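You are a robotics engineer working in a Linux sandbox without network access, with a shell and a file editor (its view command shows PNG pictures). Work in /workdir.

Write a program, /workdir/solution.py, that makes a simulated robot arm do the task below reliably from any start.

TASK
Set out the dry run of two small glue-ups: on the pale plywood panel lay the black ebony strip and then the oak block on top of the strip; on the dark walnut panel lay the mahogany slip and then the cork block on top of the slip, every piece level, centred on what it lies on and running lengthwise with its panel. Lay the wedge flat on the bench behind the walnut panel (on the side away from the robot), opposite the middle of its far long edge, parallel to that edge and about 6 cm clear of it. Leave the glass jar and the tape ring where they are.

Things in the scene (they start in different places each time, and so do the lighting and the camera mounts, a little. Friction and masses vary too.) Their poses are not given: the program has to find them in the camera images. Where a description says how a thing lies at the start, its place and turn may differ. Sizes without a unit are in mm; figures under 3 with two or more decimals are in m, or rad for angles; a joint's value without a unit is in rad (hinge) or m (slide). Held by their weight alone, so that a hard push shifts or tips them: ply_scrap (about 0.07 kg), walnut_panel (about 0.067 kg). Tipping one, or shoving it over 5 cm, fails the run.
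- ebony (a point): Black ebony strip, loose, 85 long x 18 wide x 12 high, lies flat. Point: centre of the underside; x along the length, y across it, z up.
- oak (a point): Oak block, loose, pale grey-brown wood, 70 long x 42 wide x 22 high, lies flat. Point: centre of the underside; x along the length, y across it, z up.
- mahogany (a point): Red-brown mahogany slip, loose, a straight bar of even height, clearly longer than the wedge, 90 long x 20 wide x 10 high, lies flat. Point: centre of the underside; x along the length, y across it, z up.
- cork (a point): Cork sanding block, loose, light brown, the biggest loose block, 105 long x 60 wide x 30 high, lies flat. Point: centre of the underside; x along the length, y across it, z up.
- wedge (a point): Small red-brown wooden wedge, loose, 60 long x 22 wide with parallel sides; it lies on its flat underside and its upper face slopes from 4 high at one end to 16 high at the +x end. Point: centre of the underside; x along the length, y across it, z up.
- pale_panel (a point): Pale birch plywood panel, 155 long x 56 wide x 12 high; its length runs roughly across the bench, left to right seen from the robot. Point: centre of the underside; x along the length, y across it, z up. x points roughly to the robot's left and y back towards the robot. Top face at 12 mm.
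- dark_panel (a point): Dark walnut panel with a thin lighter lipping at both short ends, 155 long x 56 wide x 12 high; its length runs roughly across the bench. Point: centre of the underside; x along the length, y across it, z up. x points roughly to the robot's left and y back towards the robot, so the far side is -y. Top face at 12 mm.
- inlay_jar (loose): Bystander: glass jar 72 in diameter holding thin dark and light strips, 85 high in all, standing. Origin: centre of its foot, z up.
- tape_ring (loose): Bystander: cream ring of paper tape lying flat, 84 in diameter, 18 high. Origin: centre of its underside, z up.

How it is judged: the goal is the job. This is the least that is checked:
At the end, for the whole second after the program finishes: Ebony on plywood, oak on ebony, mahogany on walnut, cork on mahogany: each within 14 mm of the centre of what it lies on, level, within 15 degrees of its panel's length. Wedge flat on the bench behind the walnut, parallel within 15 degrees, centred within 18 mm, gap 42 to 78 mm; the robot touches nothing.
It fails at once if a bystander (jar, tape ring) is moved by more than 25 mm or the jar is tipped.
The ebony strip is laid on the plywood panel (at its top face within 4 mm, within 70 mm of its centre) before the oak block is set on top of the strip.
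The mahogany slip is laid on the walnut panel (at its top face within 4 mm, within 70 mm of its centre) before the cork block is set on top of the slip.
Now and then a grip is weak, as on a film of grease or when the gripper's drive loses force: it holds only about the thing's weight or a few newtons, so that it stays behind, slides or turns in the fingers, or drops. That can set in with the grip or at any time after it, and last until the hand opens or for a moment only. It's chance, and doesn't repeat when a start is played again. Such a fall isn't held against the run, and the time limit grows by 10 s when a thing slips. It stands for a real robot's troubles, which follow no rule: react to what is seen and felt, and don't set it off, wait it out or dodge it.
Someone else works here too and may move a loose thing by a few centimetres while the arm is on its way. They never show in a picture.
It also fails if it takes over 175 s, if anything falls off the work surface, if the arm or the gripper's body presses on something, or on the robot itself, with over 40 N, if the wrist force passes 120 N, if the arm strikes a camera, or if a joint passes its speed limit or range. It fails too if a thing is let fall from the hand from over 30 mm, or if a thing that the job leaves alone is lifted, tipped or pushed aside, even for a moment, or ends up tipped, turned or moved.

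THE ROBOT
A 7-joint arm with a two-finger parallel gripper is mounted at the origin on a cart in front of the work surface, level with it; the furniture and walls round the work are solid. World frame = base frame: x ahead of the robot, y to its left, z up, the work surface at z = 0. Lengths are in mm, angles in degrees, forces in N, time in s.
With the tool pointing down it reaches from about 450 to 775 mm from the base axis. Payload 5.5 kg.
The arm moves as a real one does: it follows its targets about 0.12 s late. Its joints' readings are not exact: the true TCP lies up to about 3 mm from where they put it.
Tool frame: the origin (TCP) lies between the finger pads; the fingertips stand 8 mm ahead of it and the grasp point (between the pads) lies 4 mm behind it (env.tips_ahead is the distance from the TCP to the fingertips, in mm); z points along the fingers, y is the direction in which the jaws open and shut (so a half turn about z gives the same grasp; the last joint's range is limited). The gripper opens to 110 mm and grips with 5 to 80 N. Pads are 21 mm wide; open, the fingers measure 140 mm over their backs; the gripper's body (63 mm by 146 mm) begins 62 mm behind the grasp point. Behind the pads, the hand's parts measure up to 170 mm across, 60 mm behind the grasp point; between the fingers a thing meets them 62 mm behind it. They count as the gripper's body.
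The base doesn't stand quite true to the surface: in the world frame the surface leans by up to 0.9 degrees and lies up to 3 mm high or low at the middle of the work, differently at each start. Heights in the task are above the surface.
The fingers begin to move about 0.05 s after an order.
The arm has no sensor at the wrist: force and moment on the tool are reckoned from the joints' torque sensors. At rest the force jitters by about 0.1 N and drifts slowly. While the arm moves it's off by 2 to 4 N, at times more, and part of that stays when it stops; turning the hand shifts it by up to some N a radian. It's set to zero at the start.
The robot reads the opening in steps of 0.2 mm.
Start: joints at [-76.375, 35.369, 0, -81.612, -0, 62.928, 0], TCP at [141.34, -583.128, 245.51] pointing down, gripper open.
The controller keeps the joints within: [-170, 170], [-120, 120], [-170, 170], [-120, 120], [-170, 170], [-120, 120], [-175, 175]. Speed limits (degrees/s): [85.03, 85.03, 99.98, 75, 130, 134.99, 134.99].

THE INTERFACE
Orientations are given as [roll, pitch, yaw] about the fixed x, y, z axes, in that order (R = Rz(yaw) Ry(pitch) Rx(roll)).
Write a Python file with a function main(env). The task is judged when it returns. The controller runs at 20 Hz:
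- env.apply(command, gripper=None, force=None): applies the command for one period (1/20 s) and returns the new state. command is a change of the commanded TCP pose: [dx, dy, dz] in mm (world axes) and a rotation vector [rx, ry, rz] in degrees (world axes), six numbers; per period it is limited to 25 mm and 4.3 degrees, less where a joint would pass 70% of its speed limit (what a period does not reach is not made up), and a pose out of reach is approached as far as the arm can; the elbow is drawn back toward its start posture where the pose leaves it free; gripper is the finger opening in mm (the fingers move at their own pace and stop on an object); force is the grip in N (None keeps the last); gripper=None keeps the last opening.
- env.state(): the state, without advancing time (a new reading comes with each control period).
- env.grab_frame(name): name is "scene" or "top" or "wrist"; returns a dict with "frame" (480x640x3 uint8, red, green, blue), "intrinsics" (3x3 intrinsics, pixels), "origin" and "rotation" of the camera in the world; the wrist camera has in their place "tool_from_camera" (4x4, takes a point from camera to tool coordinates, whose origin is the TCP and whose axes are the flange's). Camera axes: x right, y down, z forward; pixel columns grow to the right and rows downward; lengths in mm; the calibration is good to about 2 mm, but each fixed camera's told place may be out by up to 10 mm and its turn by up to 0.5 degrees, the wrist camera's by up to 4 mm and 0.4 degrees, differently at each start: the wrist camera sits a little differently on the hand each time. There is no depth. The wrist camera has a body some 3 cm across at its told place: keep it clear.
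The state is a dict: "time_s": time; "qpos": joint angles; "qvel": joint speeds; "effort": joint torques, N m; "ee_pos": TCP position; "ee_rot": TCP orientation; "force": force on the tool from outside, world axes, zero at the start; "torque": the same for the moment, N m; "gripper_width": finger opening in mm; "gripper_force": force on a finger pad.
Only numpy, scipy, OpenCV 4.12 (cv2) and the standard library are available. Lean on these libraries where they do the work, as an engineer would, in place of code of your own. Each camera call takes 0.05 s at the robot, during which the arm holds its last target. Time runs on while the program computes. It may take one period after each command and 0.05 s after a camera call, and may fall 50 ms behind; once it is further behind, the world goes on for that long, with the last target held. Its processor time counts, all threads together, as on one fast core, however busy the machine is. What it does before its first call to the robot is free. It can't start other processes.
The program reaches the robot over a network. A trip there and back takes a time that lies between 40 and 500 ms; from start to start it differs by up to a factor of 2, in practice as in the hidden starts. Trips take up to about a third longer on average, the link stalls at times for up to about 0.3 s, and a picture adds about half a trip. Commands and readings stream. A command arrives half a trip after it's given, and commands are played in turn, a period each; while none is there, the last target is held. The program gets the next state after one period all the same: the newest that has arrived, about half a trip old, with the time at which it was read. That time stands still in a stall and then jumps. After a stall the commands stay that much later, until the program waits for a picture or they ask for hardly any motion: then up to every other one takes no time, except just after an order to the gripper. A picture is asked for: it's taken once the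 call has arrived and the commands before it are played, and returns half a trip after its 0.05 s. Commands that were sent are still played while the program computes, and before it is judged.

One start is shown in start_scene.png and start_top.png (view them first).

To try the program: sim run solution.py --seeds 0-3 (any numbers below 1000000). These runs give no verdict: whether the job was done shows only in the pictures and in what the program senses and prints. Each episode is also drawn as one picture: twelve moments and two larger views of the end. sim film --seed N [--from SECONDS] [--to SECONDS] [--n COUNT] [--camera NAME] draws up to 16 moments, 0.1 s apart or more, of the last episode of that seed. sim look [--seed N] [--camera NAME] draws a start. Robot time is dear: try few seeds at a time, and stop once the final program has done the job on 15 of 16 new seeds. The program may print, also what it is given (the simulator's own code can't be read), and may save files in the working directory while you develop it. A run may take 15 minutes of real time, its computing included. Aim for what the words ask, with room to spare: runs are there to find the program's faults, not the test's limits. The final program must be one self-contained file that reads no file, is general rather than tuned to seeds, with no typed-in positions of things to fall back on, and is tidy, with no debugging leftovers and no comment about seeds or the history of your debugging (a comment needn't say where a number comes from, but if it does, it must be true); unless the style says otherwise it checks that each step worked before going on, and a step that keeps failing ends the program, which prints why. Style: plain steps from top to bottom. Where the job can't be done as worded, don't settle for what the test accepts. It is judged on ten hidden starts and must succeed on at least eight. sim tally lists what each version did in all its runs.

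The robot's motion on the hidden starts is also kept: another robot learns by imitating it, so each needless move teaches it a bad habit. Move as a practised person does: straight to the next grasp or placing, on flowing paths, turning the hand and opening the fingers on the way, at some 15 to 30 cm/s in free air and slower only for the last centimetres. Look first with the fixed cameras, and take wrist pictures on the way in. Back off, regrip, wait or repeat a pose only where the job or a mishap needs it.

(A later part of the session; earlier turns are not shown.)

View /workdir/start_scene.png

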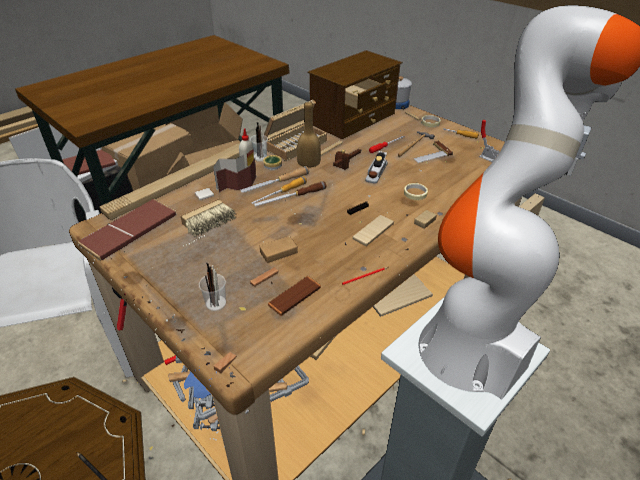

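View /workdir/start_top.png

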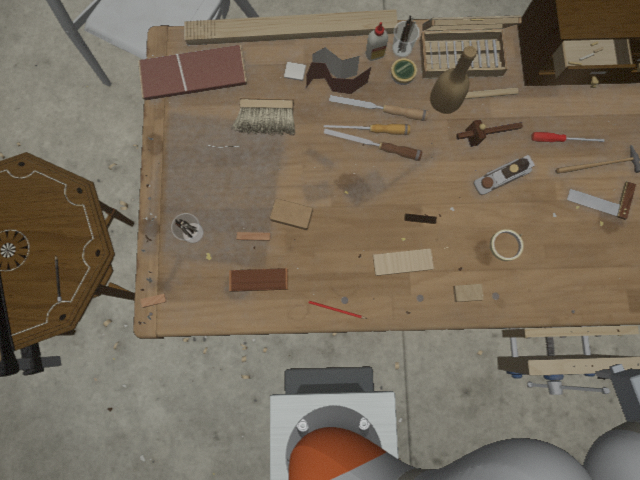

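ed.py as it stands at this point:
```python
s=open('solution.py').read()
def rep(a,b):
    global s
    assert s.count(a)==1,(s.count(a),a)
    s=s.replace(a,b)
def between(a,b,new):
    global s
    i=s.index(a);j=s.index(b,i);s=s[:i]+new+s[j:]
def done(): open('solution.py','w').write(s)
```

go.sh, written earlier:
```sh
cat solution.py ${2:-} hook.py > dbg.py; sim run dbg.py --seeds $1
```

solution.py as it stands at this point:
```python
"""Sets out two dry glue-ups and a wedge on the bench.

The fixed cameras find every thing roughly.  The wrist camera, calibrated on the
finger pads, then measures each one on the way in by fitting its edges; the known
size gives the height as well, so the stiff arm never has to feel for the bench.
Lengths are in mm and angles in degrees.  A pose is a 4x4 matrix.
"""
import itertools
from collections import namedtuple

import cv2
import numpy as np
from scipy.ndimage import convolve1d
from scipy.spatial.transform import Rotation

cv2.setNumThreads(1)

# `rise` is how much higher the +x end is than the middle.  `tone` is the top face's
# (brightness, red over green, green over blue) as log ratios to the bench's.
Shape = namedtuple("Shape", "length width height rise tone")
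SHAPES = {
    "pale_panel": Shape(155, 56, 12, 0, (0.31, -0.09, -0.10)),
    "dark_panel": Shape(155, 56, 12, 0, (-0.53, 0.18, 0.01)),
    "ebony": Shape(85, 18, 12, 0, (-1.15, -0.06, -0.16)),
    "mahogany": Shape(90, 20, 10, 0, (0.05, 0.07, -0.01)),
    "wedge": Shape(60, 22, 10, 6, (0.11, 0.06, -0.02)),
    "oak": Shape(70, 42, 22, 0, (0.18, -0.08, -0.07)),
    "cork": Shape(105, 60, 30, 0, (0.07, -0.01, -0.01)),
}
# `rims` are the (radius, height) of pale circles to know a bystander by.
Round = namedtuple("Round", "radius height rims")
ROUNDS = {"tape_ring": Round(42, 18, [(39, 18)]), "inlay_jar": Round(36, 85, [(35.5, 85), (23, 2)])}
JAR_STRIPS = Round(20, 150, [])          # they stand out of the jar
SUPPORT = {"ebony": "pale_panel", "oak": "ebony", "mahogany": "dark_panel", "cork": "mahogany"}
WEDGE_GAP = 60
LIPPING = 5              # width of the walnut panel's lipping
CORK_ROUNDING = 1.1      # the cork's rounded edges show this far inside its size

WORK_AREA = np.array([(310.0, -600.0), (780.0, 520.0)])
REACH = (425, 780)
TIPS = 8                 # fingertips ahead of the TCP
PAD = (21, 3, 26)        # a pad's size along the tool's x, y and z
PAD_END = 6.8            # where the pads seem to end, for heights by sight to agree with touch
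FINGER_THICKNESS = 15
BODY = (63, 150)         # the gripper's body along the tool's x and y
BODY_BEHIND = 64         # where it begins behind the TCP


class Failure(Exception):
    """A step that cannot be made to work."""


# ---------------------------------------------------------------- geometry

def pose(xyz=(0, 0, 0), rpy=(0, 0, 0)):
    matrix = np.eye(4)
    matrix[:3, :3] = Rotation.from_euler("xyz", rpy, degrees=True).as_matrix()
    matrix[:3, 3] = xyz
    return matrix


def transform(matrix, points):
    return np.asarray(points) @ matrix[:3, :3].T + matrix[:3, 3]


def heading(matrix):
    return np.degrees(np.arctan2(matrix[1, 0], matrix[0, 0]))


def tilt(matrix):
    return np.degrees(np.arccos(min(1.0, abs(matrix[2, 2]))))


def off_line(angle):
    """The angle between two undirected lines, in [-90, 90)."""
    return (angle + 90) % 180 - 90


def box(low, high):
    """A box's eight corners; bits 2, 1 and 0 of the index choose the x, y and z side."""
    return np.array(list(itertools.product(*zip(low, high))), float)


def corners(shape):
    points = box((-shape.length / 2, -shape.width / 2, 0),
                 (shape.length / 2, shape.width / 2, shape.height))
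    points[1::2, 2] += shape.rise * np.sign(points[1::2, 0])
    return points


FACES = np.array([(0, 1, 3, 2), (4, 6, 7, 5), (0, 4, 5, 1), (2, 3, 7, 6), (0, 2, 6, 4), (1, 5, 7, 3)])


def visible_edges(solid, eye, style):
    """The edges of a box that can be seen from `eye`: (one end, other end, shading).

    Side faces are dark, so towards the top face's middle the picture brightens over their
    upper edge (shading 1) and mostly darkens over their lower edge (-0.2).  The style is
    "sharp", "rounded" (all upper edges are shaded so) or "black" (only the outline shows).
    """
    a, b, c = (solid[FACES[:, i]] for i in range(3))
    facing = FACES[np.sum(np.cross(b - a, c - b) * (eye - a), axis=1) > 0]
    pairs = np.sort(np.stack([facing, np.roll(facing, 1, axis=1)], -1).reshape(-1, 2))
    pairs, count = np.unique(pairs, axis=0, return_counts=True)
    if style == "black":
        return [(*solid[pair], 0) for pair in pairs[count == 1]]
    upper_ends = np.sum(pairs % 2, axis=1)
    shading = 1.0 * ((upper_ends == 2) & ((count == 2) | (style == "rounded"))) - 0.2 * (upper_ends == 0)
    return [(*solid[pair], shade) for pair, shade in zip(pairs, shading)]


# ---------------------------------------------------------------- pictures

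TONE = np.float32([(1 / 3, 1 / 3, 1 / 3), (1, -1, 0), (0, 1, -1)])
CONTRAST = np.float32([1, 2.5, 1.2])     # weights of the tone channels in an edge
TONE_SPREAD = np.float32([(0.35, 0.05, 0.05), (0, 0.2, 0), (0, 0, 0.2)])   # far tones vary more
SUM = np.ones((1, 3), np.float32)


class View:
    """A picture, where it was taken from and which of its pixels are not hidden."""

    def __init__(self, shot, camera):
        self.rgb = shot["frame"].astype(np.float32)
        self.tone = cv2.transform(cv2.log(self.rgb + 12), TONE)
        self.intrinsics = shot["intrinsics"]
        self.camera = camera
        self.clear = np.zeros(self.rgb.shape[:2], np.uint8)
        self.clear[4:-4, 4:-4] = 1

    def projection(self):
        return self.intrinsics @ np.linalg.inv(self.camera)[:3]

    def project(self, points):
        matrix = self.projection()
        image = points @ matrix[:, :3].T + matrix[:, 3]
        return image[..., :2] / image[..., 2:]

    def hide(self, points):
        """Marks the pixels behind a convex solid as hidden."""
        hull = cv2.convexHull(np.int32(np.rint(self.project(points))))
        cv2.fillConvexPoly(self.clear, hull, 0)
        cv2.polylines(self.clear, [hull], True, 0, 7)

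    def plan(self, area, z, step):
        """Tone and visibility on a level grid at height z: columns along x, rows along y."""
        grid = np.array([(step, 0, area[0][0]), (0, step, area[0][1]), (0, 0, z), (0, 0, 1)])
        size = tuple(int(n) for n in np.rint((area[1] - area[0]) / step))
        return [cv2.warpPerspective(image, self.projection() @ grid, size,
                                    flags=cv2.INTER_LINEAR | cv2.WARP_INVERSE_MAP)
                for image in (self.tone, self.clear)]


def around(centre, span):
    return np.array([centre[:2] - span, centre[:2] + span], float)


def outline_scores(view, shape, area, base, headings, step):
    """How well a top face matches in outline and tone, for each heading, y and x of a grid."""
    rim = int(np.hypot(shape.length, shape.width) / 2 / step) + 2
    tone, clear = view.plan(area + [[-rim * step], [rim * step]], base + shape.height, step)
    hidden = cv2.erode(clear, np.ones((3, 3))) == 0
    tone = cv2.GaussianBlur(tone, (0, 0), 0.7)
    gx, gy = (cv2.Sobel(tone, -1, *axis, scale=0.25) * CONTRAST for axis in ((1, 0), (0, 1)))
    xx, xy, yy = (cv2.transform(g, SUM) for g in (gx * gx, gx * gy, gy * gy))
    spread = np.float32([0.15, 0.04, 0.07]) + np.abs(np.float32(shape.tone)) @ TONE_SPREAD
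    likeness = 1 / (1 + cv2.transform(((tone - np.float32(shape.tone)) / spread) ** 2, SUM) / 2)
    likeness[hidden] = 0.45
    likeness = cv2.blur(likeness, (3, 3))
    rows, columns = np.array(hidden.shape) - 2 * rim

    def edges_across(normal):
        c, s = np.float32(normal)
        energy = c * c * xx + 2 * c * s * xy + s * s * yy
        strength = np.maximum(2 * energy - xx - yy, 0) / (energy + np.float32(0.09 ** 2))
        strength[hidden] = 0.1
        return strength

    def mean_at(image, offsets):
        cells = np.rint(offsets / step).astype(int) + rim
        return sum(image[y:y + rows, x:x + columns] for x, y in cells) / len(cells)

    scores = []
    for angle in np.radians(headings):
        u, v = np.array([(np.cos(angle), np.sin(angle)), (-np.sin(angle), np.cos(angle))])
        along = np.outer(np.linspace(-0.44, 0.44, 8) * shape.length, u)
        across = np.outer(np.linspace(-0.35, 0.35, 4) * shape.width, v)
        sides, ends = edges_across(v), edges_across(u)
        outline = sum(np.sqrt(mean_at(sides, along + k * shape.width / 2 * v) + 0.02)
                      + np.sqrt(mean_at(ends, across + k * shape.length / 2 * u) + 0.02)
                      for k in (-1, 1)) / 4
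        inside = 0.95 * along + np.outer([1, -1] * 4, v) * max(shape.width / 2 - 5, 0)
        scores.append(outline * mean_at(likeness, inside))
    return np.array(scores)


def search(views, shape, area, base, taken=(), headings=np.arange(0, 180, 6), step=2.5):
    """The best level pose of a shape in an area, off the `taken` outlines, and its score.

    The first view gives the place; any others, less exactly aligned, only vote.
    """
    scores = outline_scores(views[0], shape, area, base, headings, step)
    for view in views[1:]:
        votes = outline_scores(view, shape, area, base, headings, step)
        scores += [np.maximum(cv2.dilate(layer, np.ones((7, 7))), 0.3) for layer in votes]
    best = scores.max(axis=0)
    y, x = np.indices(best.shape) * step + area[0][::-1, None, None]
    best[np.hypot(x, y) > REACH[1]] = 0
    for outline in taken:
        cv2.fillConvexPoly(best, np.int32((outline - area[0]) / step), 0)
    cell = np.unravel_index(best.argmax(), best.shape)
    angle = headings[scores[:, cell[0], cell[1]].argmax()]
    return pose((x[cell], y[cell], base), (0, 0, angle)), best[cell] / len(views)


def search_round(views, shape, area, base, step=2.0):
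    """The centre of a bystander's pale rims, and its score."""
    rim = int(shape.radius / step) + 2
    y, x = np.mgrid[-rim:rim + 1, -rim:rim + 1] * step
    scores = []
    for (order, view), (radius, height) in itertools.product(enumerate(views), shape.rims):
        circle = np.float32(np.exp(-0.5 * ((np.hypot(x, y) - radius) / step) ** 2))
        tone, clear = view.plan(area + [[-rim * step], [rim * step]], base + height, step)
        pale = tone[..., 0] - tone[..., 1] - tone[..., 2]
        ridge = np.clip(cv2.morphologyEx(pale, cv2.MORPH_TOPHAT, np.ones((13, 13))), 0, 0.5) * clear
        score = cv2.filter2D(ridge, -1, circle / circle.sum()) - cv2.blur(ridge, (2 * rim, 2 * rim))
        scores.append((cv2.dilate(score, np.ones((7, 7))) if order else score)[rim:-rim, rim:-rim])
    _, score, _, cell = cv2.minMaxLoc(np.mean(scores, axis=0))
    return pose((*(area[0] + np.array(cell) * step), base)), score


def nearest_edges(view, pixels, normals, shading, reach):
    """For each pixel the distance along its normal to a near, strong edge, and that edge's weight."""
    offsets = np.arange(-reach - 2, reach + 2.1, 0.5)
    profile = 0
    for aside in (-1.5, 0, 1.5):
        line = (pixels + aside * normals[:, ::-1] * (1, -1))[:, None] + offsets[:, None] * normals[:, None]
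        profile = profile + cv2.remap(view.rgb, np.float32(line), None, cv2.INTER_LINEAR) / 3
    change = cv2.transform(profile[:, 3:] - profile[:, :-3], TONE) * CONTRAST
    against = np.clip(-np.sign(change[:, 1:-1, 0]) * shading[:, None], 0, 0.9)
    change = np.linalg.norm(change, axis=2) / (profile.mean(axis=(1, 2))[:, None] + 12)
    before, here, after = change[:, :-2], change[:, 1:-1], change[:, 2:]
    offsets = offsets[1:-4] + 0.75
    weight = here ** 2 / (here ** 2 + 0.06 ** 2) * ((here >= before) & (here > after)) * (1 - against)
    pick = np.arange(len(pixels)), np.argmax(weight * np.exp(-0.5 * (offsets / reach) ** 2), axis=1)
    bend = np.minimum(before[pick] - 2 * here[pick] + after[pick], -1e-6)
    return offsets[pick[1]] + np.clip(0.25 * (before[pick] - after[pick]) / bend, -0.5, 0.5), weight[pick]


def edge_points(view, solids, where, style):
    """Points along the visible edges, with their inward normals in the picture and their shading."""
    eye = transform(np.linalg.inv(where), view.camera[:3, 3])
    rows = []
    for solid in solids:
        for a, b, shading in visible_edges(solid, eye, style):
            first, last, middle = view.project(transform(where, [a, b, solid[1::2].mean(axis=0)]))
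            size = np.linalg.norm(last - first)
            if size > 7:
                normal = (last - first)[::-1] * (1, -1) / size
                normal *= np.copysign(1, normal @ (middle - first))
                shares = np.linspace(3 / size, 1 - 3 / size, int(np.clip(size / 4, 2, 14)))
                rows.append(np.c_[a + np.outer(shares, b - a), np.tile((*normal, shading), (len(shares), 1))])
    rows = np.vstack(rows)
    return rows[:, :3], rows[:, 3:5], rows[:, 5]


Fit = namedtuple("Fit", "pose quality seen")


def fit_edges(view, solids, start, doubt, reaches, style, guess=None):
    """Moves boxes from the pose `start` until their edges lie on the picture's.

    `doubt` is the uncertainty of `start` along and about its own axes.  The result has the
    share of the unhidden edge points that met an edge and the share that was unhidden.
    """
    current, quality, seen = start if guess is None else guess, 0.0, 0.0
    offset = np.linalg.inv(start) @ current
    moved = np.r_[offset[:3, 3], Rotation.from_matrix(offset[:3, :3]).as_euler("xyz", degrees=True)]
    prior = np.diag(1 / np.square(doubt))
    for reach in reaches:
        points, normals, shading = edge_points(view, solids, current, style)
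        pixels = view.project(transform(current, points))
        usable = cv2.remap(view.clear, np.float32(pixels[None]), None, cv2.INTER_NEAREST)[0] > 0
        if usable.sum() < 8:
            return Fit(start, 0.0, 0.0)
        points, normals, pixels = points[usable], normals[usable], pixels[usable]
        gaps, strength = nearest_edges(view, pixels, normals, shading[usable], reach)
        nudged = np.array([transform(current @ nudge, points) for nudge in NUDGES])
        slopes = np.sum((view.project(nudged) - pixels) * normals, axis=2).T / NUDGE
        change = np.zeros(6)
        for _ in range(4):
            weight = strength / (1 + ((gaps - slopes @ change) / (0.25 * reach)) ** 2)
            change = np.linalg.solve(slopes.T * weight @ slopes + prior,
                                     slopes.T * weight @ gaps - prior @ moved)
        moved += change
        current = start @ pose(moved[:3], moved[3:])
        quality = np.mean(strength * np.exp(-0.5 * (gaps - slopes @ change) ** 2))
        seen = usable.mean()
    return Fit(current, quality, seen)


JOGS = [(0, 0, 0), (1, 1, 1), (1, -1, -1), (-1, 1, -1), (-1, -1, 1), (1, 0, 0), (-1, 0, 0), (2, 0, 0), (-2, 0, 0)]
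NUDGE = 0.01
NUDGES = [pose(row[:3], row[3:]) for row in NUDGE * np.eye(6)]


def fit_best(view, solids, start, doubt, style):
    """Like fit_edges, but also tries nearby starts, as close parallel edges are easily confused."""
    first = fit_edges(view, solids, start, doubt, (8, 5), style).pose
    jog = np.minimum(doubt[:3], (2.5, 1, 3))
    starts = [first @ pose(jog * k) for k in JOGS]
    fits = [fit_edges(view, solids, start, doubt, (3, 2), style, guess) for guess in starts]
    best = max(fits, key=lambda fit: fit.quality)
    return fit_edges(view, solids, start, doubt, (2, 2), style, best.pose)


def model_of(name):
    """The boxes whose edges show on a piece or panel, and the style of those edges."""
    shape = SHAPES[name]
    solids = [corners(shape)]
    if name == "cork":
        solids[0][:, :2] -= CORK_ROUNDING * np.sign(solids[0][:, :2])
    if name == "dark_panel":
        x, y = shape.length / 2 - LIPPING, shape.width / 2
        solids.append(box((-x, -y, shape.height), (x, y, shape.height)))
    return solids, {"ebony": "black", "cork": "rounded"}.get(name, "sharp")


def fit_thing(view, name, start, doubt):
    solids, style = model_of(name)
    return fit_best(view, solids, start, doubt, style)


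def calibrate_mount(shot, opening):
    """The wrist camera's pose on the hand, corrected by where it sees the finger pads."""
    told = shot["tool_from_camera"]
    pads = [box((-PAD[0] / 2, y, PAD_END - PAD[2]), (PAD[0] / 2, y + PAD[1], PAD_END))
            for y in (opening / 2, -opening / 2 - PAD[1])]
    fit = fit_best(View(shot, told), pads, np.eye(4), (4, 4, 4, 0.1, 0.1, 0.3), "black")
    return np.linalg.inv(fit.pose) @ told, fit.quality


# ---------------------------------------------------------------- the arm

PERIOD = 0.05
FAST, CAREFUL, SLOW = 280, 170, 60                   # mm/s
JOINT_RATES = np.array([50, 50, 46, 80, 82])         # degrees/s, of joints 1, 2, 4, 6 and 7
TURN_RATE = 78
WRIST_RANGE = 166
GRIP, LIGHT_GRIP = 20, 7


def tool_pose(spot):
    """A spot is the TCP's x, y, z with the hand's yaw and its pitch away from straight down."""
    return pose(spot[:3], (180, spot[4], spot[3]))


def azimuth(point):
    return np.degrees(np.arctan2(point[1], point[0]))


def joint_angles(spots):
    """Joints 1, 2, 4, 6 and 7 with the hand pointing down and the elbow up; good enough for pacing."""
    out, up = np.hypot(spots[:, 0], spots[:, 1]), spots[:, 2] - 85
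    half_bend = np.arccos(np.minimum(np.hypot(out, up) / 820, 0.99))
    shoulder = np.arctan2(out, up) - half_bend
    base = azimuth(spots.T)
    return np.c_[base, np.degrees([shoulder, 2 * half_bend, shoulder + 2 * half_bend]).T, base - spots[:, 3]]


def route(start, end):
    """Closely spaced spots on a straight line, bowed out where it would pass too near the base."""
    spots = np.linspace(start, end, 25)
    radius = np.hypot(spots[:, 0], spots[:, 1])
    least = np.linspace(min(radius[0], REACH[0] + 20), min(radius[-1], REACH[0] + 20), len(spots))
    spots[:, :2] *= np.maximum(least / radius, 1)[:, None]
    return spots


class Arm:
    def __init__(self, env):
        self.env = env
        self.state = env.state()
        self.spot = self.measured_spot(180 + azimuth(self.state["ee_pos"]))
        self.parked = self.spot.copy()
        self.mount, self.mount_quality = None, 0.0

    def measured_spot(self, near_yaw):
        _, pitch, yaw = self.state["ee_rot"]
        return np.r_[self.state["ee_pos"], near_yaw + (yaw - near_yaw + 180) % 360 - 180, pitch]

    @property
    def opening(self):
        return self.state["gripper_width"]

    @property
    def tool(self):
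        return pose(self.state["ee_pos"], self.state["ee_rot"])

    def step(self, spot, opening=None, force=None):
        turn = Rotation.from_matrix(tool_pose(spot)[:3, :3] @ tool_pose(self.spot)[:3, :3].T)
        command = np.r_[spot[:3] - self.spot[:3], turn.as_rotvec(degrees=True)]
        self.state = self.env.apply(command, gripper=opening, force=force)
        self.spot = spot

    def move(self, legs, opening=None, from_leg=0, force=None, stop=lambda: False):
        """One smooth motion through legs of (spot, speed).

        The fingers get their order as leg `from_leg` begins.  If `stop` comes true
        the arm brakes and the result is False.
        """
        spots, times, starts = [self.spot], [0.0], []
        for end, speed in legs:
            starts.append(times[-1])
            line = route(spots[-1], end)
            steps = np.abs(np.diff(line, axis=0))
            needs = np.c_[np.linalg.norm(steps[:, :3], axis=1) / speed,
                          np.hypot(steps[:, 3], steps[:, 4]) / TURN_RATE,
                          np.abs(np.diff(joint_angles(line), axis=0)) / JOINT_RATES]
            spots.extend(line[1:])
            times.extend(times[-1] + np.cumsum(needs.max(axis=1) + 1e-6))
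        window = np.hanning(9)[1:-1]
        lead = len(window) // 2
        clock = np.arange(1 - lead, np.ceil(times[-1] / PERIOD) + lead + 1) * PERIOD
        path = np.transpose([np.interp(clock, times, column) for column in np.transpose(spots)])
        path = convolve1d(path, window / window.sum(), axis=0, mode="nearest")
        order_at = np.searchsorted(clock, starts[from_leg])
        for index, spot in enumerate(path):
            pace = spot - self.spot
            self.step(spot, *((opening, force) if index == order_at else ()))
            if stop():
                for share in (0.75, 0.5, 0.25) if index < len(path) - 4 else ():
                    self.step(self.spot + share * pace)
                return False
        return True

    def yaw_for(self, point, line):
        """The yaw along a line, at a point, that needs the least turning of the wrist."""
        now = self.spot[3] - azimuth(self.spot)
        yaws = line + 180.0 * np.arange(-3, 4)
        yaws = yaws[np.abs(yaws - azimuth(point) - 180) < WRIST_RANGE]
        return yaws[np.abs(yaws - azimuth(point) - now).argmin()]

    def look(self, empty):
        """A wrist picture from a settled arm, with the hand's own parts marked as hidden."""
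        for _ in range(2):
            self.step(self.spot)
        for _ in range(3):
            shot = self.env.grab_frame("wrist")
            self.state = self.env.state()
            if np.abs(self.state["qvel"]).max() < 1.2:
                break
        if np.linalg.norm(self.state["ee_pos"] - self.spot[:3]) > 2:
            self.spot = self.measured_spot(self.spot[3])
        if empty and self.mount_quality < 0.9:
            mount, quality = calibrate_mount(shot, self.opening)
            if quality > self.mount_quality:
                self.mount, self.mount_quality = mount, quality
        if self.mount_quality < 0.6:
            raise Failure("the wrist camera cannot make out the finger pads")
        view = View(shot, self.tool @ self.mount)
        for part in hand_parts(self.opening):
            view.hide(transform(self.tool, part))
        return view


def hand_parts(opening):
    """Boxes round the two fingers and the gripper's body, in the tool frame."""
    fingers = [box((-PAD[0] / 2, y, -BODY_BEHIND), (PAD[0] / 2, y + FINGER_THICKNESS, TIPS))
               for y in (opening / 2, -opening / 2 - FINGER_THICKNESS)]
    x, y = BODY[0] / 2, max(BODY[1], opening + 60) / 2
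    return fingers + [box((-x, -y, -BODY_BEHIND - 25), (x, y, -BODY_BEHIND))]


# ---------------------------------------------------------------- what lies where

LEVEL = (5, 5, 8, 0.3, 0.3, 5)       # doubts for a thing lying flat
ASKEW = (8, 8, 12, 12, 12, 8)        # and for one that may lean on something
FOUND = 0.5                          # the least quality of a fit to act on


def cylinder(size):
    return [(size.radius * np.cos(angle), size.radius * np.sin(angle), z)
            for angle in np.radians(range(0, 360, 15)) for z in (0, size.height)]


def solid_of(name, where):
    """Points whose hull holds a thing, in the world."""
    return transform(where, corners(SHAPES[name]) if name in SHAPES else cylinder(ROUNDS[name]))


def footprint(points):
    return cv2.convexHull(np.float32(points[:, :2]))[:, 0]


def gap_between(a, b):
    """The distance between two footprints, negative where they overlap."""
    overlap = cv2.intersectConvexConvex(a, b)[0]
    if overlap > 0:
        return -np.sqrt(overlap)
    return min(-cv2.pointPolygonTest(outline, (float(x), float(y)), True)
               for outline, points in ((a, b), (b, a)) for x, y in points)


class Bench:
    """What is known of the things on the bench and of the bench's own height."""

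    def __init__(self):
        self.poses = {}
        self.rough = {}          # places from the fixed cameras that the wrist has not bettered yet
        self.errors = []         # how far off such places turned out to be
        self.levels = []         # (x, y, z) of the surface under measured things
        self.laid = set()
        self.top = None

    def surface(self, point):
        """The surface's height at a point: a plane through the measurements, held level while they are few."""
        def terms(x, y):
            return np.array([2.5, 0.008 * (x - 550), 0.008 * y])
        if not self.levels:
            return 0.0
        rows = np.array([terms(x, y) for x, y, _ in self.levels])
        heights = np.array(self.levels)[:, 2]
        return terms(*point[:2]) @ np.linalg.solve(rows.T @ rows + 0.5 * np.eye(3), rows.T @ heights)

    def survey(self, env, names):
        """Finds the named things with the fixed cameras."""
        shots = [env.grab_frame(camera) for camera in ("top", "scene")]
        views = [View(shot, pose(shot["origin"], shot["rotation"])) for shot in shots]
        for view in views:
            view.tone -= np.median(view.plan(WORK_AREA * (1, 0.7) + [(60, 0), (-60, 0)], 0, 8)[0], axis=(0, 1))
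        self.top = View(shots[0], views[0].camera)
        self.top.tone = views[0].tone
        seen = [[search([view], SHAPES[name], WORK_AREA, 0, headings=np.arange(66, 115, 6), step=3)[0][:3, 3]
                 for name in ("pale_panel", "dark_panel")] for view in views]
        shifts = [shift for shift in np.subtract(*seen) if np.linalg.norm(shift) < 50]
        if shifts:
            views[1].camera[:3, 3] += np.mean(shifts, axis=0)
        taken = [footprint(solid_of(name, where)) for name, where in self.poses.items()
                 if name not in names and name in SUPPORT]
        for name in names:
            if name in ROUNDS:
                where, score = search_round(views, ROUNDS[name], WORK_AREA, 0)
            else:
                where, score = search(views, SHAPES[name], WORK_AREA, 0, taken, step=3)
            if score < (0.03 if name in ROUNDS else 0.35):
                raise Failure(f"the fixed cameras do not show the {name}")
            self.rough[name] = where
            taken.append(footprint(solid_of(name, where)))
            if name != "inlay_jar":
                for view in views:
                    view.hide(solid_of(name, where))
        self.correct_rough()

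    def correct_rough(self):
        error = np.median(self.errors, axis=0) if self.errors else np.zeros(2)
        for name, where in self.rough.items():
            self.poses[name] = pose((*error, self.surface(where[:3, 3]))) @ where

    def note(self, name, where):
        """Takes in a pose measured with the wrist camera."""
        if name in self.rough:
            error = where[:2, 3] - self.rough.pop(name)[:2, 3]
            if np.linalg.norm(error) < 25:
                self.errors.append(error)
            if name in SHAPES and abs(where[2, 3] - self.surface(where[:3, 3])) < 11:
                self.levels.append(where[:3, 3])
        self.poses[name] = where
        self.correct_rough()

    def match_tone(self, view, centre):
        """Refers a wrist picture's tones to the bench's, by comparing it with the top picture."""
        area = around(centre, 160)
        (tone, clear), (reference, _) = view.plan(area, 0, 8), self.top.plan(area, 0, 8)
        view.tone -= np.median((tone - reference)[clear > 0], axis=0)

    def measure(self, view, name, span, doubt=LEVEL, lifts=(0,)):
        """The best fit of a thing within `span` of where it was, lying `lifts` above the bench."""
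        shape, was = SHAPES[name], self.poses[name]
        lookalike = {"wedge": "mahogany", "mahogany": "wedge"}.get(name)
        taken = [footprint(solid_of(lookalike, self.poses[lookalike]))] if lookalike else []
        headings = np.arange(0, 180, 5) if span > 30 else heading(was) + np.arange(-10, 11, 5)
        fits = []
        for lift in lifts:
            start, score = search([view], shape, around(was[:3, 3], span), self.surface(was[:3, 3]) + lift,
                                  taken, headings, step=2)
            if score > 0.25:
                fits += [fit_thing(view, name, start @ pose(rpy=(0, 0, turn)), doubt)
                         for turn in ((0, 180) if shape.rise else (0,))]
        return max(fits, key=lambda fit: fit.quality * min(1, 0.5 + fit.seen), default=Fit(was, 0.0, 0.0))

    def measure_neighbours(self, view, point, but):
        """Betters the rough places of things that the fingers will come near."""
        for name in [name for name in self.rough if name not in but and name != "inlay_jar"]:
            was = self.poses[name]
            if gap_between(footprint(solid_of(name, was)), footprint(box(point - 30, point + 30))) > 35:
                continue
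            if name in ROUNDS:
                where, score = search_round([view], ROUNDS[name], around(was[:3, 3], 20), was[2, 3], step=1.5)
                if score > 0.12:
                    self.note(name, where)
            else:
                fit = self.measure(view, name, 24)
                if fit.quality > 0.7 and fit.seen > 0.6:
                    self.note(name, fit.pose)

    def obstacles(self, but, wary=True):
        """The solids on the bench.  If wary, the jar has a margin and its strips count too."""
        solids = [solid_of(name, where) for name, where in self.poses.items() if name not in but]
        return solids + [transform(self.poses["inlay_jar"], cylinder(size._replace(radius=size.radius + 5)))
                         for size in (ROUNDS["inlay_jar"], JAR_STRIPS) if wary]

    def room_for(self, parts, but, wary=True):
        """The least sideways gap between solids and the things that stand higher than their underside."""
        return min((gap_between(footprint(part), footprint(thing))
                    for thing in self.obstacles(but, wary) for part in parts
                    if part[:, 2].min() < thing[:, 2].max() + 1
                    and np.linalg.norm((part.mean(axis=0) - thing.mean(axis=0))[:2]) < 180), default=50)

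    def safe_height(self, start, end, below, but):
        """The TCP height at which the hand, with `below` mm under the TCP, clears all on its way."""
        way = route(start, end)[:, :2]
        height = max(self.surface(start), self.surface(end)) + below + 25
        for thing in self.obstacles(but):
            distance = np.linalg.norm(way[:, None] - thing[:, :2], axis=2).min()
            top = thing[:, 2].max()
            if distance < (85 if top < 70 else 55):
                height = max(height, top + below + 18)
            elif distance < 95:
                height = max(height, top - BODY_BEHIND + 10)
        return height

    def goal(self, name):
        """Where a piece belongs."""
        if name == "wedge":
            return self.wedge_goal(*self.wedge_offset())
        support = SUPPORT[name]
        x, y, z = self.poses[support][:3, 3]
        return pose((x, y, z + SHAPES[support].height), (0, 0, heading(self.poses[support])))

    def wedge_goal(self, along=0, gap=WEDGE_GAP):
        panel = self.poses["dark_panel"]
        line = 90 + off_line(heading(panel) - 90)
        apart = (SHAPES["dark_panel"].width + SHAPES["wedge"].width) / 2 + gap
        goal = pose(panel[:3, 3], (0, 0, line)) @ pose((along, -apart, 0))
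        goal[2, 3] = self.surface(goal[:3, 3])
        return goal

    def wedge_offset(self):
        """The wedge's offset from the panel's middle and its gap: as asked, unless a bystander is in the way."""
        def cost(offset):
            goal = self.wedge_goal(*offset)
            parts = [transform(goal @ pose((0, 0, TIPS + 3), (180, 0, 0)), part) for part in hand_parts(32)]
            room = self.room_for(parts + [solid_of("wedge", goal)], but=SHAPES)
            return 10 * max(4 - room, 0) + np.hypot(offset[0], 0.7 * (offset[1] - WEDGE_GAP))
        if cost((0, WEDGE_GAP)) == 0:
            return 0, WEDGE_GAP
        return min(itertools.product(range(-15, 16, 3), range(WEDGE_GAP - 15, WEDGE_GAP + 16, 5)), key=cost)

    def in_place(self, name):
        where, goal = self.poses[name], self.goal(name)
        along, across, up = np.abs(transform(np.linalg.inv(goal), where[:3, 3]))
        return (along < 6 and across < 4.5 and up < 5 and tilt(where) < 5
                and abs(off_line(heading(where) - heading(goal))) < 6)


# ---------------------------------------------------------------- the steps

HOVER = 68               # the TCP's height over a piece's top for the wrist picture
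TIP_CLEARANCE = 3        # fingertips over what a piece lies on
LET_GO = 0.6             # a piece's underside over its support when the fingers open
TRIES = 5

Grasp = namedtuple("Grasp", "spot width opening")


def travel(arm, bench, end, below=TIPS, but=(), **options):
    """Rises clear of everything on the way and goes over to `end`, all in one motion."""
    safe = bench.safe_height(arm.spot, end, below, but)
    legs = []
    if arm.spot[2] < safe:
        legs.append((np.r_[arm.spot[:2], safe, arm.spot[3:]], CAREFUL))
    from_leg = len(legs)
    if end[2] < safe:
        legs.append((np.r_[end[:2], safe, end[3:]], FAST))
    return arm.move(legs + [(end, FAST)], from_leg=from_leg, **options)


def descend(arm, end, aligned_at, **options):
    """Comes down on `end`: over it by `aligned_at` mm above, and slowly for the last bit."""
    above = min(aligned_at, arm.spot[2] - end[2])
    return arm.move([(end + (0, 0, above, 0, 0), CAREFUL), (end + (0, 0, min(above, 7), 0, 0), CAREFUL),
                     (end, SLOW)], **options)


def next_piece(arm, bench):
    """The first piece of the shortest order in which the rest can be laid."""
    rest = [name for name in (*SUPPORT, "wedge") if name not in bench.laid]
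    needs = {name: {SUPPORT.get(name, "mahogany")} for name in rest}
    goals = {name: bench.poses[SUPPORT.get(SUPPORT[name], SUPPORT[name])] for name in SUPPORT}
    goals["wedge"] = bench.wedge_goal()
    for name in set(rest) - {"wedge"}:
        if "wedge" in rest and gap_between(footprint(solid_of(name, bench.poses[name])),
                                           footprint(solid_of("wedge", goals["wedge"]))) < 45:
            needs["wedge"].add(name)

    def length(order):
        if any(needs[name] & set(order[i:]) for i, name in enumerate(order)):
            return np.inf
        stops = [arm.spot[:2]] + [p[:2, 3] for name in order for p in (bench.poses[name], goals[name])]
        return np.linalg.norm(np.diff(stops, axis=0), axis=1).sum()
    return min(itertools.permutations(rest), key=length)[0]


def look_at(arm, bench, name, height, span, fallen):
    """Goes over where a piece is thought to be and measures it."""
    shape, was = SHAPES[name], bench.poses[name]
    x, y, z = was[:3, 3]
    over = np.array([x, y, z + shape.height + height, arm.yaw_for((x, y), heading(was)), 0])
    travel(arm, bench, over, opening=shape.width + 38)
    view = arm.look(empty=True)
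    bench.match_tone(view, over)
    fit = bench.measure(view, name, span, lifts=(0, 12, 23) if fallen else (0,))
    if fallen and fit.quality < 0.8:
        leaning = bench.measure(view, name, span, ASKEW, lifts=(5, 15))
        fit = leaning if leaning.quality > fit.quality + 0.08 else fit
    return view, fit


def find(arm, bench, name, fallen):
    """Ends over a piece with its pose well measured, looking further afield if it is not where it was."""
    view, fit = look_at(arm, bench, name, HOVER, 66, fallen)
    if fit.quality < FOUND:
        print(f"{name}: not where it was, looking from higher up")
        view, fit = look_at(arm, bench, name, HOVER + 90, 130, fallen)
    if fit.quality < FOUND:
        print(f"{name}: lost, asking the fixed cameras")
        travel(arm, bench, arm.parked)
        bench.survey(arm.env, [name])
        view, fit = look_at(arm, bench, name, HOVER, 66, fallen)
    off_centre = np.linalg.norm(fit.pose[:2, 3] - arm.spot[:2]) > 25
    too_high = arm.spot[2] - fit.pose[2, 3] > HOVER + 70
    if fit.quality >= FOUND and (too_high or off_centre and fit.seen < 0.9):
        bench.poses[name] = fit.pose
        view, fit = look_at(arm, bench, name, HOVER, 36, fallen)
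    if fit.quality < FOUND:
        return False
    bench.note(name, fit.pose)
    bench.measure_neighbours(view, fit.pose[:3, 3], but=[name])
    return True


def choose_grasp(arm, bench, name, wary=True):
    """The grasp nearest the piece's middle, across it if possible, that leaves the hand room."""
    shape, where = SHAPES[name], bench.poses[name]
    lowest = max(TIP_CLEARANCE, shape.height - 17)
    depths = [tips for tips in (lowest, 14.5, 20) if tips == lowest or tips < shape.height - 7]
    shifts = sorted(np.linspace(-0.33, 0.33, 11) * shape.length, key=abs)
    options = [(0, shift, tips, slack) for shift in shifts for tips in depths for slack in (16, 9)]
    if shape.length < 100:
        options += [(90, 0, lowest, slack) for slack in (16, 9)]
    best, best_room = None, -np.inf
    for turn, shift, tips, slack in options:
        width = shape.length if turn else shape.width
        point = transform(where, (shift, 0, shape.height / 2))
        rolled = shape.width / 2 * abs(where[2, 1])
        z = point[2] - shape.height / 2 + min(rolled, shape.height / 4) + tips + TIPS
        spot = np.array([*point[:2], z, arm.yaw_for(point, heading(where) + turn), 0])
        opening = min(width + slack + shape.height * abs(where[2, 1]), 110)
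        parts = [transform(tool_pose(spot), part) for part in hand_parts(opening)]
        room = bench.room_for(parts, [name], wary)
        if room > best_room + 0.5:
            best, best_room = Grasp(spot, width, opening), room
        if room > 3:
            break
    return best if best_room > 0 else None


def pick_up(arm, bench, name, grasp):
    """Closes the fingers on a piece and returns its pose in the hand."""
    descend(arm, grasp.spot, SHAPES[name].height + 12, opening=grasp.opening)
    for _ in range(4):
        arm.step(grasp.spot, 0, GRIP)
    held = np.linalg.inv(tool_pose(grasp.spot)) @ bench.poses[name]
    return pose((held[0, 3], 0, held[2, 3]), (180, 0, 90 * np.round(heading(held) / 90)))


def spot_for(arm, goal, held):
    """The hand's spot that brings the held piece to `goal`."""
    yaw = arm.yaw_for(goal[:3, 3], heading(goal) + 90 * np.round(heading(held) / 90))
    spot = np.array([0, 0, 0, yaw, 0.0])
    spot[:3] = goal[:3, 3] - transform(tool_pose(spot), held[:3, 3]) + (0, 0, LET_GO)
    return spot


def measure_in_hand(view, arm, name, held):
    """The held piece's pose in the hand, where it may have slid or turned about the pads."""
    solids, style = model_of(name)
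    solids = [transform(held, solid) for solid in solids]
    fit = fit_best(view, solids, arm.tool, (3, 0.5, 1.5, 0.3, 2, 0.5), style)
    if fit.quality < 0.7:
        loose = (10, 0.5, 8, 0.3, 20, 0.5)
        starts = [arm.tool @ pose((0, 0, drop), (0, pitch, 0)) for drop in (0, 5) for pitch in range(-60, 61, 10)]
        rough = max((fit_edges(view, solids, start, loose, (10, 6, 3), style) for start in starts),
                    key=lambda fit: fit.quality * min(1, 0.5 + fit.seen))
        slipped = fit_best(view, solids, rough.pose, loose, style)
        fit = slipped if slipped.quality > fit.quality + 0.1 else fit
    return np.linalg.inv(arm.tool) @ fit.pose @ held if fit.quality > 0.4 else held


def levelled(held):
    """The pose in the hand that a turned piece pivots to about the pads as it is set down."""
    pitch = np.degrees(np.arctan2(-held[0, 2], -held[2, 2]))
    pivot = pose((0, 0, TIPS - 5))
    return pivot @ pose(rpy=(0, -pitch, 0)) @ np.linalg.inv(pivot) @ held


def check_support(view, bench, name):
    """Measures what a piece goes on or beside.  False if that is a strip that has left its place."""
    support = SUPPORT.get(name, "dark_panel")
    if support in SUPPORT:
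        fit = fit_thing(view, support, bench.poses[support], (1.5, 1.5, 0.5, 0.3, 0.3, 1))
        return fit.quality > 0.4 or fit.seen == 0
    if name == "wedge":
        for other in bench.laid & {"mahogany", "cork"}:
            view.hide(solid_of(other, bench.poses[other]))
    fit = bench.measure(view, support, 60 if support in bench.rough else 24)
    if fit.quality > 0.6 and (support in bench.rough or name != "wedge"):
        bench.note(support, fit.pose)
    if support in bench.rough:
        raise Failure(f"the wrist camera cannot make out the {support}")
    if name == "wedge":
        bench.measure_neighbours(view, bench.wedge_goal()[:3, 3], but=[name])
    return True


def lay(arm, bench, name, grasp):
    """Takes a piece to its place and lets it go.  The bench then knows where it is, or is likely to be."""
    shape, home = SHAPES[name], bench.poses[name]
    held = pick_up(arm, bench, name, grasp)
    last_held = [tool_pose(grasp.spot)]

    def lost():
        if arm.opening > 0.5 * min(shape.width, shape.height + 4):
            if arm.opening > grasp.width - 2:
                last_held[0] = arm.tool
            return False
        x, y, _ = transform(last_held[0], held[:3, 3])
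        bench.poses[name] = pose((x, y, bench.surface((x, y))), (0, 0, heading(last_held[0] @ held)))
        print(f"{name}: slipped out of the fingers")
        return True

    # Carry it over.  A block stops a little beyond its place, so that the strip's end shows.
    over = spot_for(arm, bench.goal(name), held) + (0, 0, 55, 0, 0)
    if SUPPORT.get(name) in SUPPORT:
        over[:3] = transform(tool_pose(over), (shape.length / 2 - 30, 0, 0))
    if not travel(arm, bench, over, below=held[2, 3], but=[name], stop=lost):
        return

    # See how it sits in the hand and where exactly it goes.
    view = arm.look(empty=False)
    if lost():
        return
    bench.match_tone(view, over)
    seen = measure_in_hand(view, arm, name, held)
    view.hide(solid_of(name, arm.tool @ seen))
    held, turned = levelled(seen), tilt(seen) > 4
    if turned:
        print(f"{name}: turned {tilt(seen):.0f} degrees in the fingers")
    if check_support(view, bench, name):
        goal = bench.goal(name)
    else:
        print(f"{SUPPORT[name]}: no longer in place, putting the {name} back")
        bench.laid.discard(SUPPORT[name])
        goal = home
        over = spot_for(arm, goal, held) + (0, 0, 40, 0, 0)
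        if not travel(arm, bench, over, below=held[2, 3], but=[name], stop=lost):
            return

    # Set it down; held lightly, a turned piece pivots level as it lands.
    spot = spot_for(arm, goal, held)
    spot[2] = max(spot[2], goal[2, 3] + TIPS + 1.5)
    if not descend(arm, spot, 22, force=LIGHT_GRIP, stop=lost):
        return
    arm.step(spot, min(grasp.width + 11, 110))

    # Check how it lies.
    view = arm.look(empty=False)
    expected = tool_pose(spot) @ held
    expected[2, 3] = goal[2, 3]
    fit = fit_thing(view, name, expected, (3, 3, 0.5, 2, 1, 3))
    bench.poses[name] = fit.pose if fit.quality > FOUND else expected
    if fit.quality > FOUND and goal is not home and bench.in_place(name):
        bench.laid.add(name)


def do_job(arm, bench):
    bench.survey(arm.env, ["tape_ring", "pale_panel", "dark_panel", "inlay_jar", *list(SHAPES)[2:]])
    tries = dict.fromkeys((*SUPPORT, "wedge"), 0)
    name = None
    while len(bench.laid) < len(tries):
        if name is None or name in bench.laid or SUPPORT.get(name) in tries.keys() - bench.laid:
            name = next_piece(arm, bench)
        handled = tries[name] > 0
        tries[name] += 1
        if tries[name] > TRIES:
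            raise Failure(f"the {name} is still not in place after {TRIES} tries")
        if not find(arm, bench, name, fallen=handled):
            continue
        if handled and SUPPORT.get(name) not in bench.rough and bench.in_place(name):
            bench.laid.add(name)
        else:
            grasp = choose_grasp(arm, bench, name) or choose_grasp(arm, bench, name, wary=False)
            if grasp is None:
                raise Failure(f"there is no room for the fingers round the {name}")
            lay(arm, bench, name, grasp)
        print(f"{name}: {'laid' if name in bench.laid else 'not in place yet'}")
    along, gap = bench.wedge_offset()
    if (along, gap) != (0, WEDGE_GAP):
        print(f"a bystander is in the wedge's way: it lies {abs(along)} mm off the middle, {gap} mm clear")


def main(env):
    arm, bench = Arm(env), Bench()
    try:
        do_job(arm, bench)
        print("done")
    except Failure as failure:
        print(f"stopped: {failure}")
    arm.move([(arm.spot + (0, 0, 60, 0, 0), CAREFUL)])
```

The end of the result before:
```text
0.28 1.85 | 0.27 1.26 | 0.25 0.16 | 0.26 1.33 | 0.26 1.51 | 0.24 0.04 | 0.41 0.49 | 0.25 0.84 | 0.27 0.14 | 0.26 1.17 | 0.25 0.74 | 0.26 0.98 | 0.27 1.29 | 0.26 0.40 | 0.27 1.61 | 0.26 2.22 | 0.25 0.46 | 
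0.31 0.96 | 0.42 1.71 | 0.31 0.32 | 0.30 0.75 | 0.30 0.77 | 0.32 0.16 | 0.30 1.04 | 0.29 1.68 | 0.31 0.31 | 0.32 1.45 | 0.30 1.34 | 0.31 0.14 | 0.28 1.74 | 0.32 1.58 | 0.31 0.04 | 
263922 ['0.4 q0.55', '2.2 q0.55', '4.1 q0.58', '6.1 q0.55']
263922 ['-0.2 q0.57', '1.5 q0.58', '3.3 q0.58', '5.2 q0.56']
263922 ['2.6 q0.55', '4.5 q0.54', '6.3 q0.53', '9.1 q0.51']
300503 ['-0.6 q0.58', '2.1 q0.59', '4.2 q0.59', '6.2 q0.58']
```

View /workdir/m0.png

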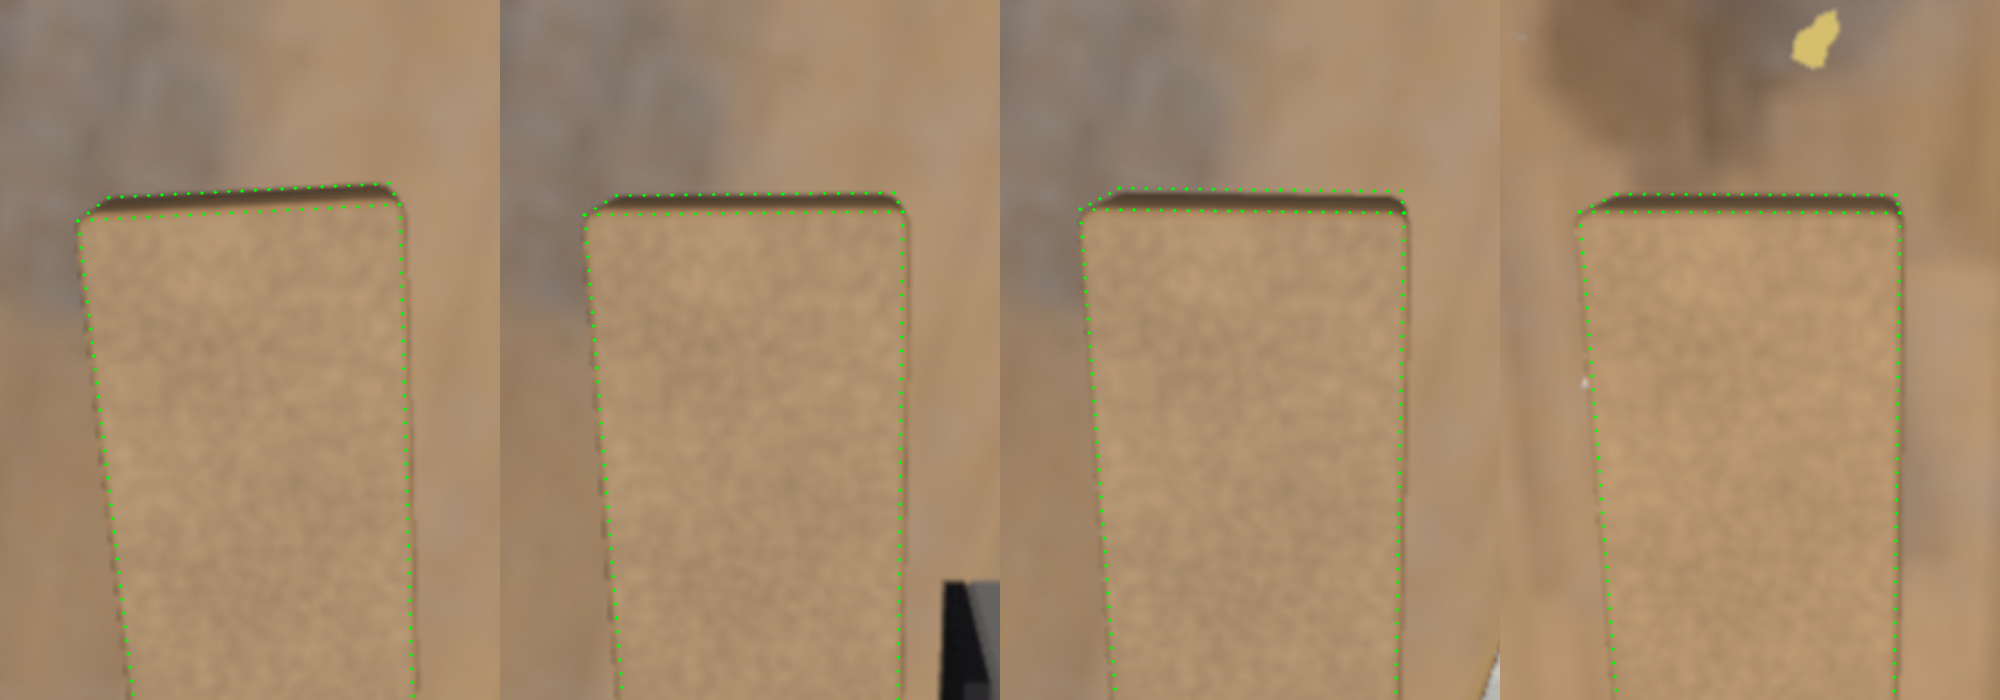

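```bash
cd /workdir; python3 - <<'E'
from ed import *
rep("CORK_ROUNDING = 1.1","CORK_ROUNDING = 1.0")
rep("def nearest_edges(view, pixels, normals, shading, reach):","def nearest_edges(view, pixels, normals, shading, reach, faint):")
rep("here ** 2 + 0.06 ** 2","here ** 2 + faint ** 2")
rep("        gaps, strength = nearest_edges(view, pixels, normals, shading[usable], reach)",
'''        gaps, strength = nearest_edges(view, pixels, normals, shading[usable], reach,
                                       faint=0.035 if style == "rounded" else 0.06)''')
rep("for aside in (-1.5, 0, 1.5):","for aside in (-2, -1, 0, 1, 2):");rep("cv2.INTER_LINEAR) / 3","cv2.INTER_LINEAR) / 5")
rep("            if name in SHAPES and abs(","            if name in SHAPES and name != \"cork\" and abs(")
rep("        self.laid = set()\n","        self.homes = {}          # where each thing was first measured\n        self.laid = set()\n")
rep("        self.poses[name] = where\n        self.correct_rough()","        self.poses[name] = where\n        self.homes.setdefault(name, where)\n        self.correct_rough()")
between("    def measure(self","    def measure_neighbours",'''    def can_rest(self, name, where):
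        """Whether a thing in this pose would be lying on the bench or on something under it."""
        solid, floor = solid_of(name, where), self.surface(where[:3, 3])
        under = [thing[:, 2].max() for thing in self.obstacles([name], wary=False)
                 if gap_between(footprint(solid), footprint(thing)) < 2]
        slack = 6 if len(self.levels) > 3 else 14
        return floor - slack < solid[:, 2].min() < max([floor] + under) + slack and (bool(under) or tilt(where) < 4)

    def measure(self, view, name, span, doubt=LEVEL, lifts=(0,)):
        """The best fit of a thing within `span` of where it was, lying `lifts` above the bench."""
        shape, was = SHAPES[name], self.poses[name]
        lookalike = {"wedge": "mahogany", "mahogany": "wedge"}.get(name)
        taken = [footprint(solid_of(lookalike, self.poses[lookalike]))] if lookalike else []
        headings = np.arange(0, 180, 5) if span > 30 else heading(was) + np.arange(-10, 11, 5)
        fits = []
        for lift in lifts:
            start, score = search([view], shape, around(was[:3, 3], span), self.surface(was[:3, 3]) + lift,
                                  taken, headings, step=2)
            if score > 0.25:
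                fits += [fit_thing(view, name, start @ pose(rpy=(0, 0, turn)), doubt)
                         for turn in ((0, 180) if shape.rise else (0,))]
        return max((fit for fit in fits if self.can_rest(name, fit.pose)), key=merit, default=Fit(was, 0.0, 0.0))

''')
rep('''def fit_edges(''','''def merit(fit):
    return fit.quality * min(1, 0.5 + fit.seen)


def fit_edges(''')
rep('''        rough = max((fit_edges(view, solids, start, loose, (10, 6, 3), style) for start in starts),
                    key=lambda fit: fit.quality * min(1, 0.5 + fit.seen))''','''        rough = max((fit_edges(view, solids, start, loose, (10, 6, 3), style) for start in starts), key=merit)''')
rep('''    fit = fit_best(view, solids, arm.tool, (3, 0.5, 1.5, 0.3, 2, 0.5), style)
    if fit.quality < 0.7:
''','''    fit = fit_best(view, solids, arm.tool, (3, 0.5, 0.1, 0.1, 0.1, 0.5), style)
    eased = fit_best(view, solids, arm.tool, (4, 0.5, 3, 0.1, 5, 0.5), style)
    if eased.quality > fit.quality + 0.1:
        fit = eased
    if fit.quality < 0.7:
''')
between("def check_support","def lay(",'''def check_support(view, bench, name):
    """Measures what a piece goes on or beside.  False if that is a strip that has left its place."""
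    if name == "wedge":
        bench.measure_neighbours(view, bench.wedge_goal()[:3, 3], but=[name])
        return True
    support = SUPPORT[name]
    if support in SUPPORT:
        fit = fit_thing(view, support, bench.poses[support], (3, 3, 0.1, 0.1, 0.1, 1))
        if fit.seen < 0.15:
            return True
        bench.poses[support] = fit.pose
        return fit.quality > FOUND and bench.in_place(support)
    fit = bench.measure(view, support, 60)
    if fit.quality > 0.6:
        bench.note(support, fit.pose)
    if support in bench.rough:
        raise Failure(f"the wrist camera cannot make out the {support}")
    return True


''')
rep("    shape, home = SHAPES[name], bench.poses[name]\n","    shape, home = SHAPES[name], bench.homes[name]\n")
rep('''        x, y, _ = transform(last_held[0], held[:3, 3])
        bench.poses[name] = pose((x, y, bench.surface((x, y))), (0, 0, heading(last_held[0] @ held)))
''','''        bench.dropped(name, last_held[0] @ held)
''')
rep('''    def match_tone(''','''    def dropped(self, name, where):
        """Expects a piece below where it fell from, and doubts the laid ones it may have hit."""
        self.poses[name] = pose((*where[:2, 3], self.surface(where[:3, 3])), (0, 0, heading(where)))
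        outline = footprint(solid_of(name, self.poses[name]))
        covered = {SUPPORT.get(other) for other in (*self.laid, name)}
        self.laid -= {other for other in self.laid - covered
                      if gap_between(outline, footprint(solid_of(other, self.poses[other]))) < 40}

    def match_tone(''')
done()
E
bash go.sh 0-3
```

```text
seed 0: ran (39.74 s, 1.23 s of it while the program computed)
  peaks (forces smoothed over 0.04 s; joint_speed as a share of its limit): {'wrist_N': 62.7, 'joint_speed': 0.61}
  printed:
    9.1 ebony: laid
    15.9 mahogany: laid
    22.5 wedge: laid
    29.6 oak: laid
    36.9 cork: laid
    36.9 done
    LOG 291712 8.0
seed 1: ran (6.51 s, 0.81 s of it while the program computed)
  peaks (forces smoothed over 0.04 s; joint_speed as a share of its limit): {'wrist_N': 2.75, 'joint_speed': 0.32}
  printed:
    3.8 stopped: the wrist camera cannot make out the finger pads
    LOG 302607 8.0
seed 2: ran (37.53 s, 1.32 s of it while the program computed)
  peaks (forces smoothed over 0.04 s; joint_speed as a share of its limit): {'wrist_N': 9.49, 'joint_speed': 0.61}; upsets: ['ebony_offcut was moved 19 mm at 3.8 s']
  printed:
    9.5 ebony: laid
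    15.8 mahogany: laid
    21.8 oak: laid
    28.1 wedge: laid
    34.8 cork: laid
    34.8 done
    LOG 272405 8.0
seed 3: ran (40.58 s, 1.27 s of it while the program computed)
  peaks (forces smoothed over 0.04 s; joint_speed as a share of its limit): {'wrist_N': 13.3, 'joint_speed': 0.61}; upsets: ['ebony_offcut was moved 25 mm at 7.7 s']
  printed:
    9.8 mahogany: laid
    17.6 ebony: laid
    23.8 cork: laid
    29.8 oak: laid
    37.7 wedge: laid
    37.7 done
    LOG 270742 8.0
seed 0 drawn, picture: /workdir/pics/film_38_0.png
seed 1 drawn, picture: /workdir/pics/film_38_1.png
seed 2 drawn, picture: /workdir/pics/film_38_2.png
seed 3 drawn, picture: /workdir/pics/film_38_3.png
4 run
```

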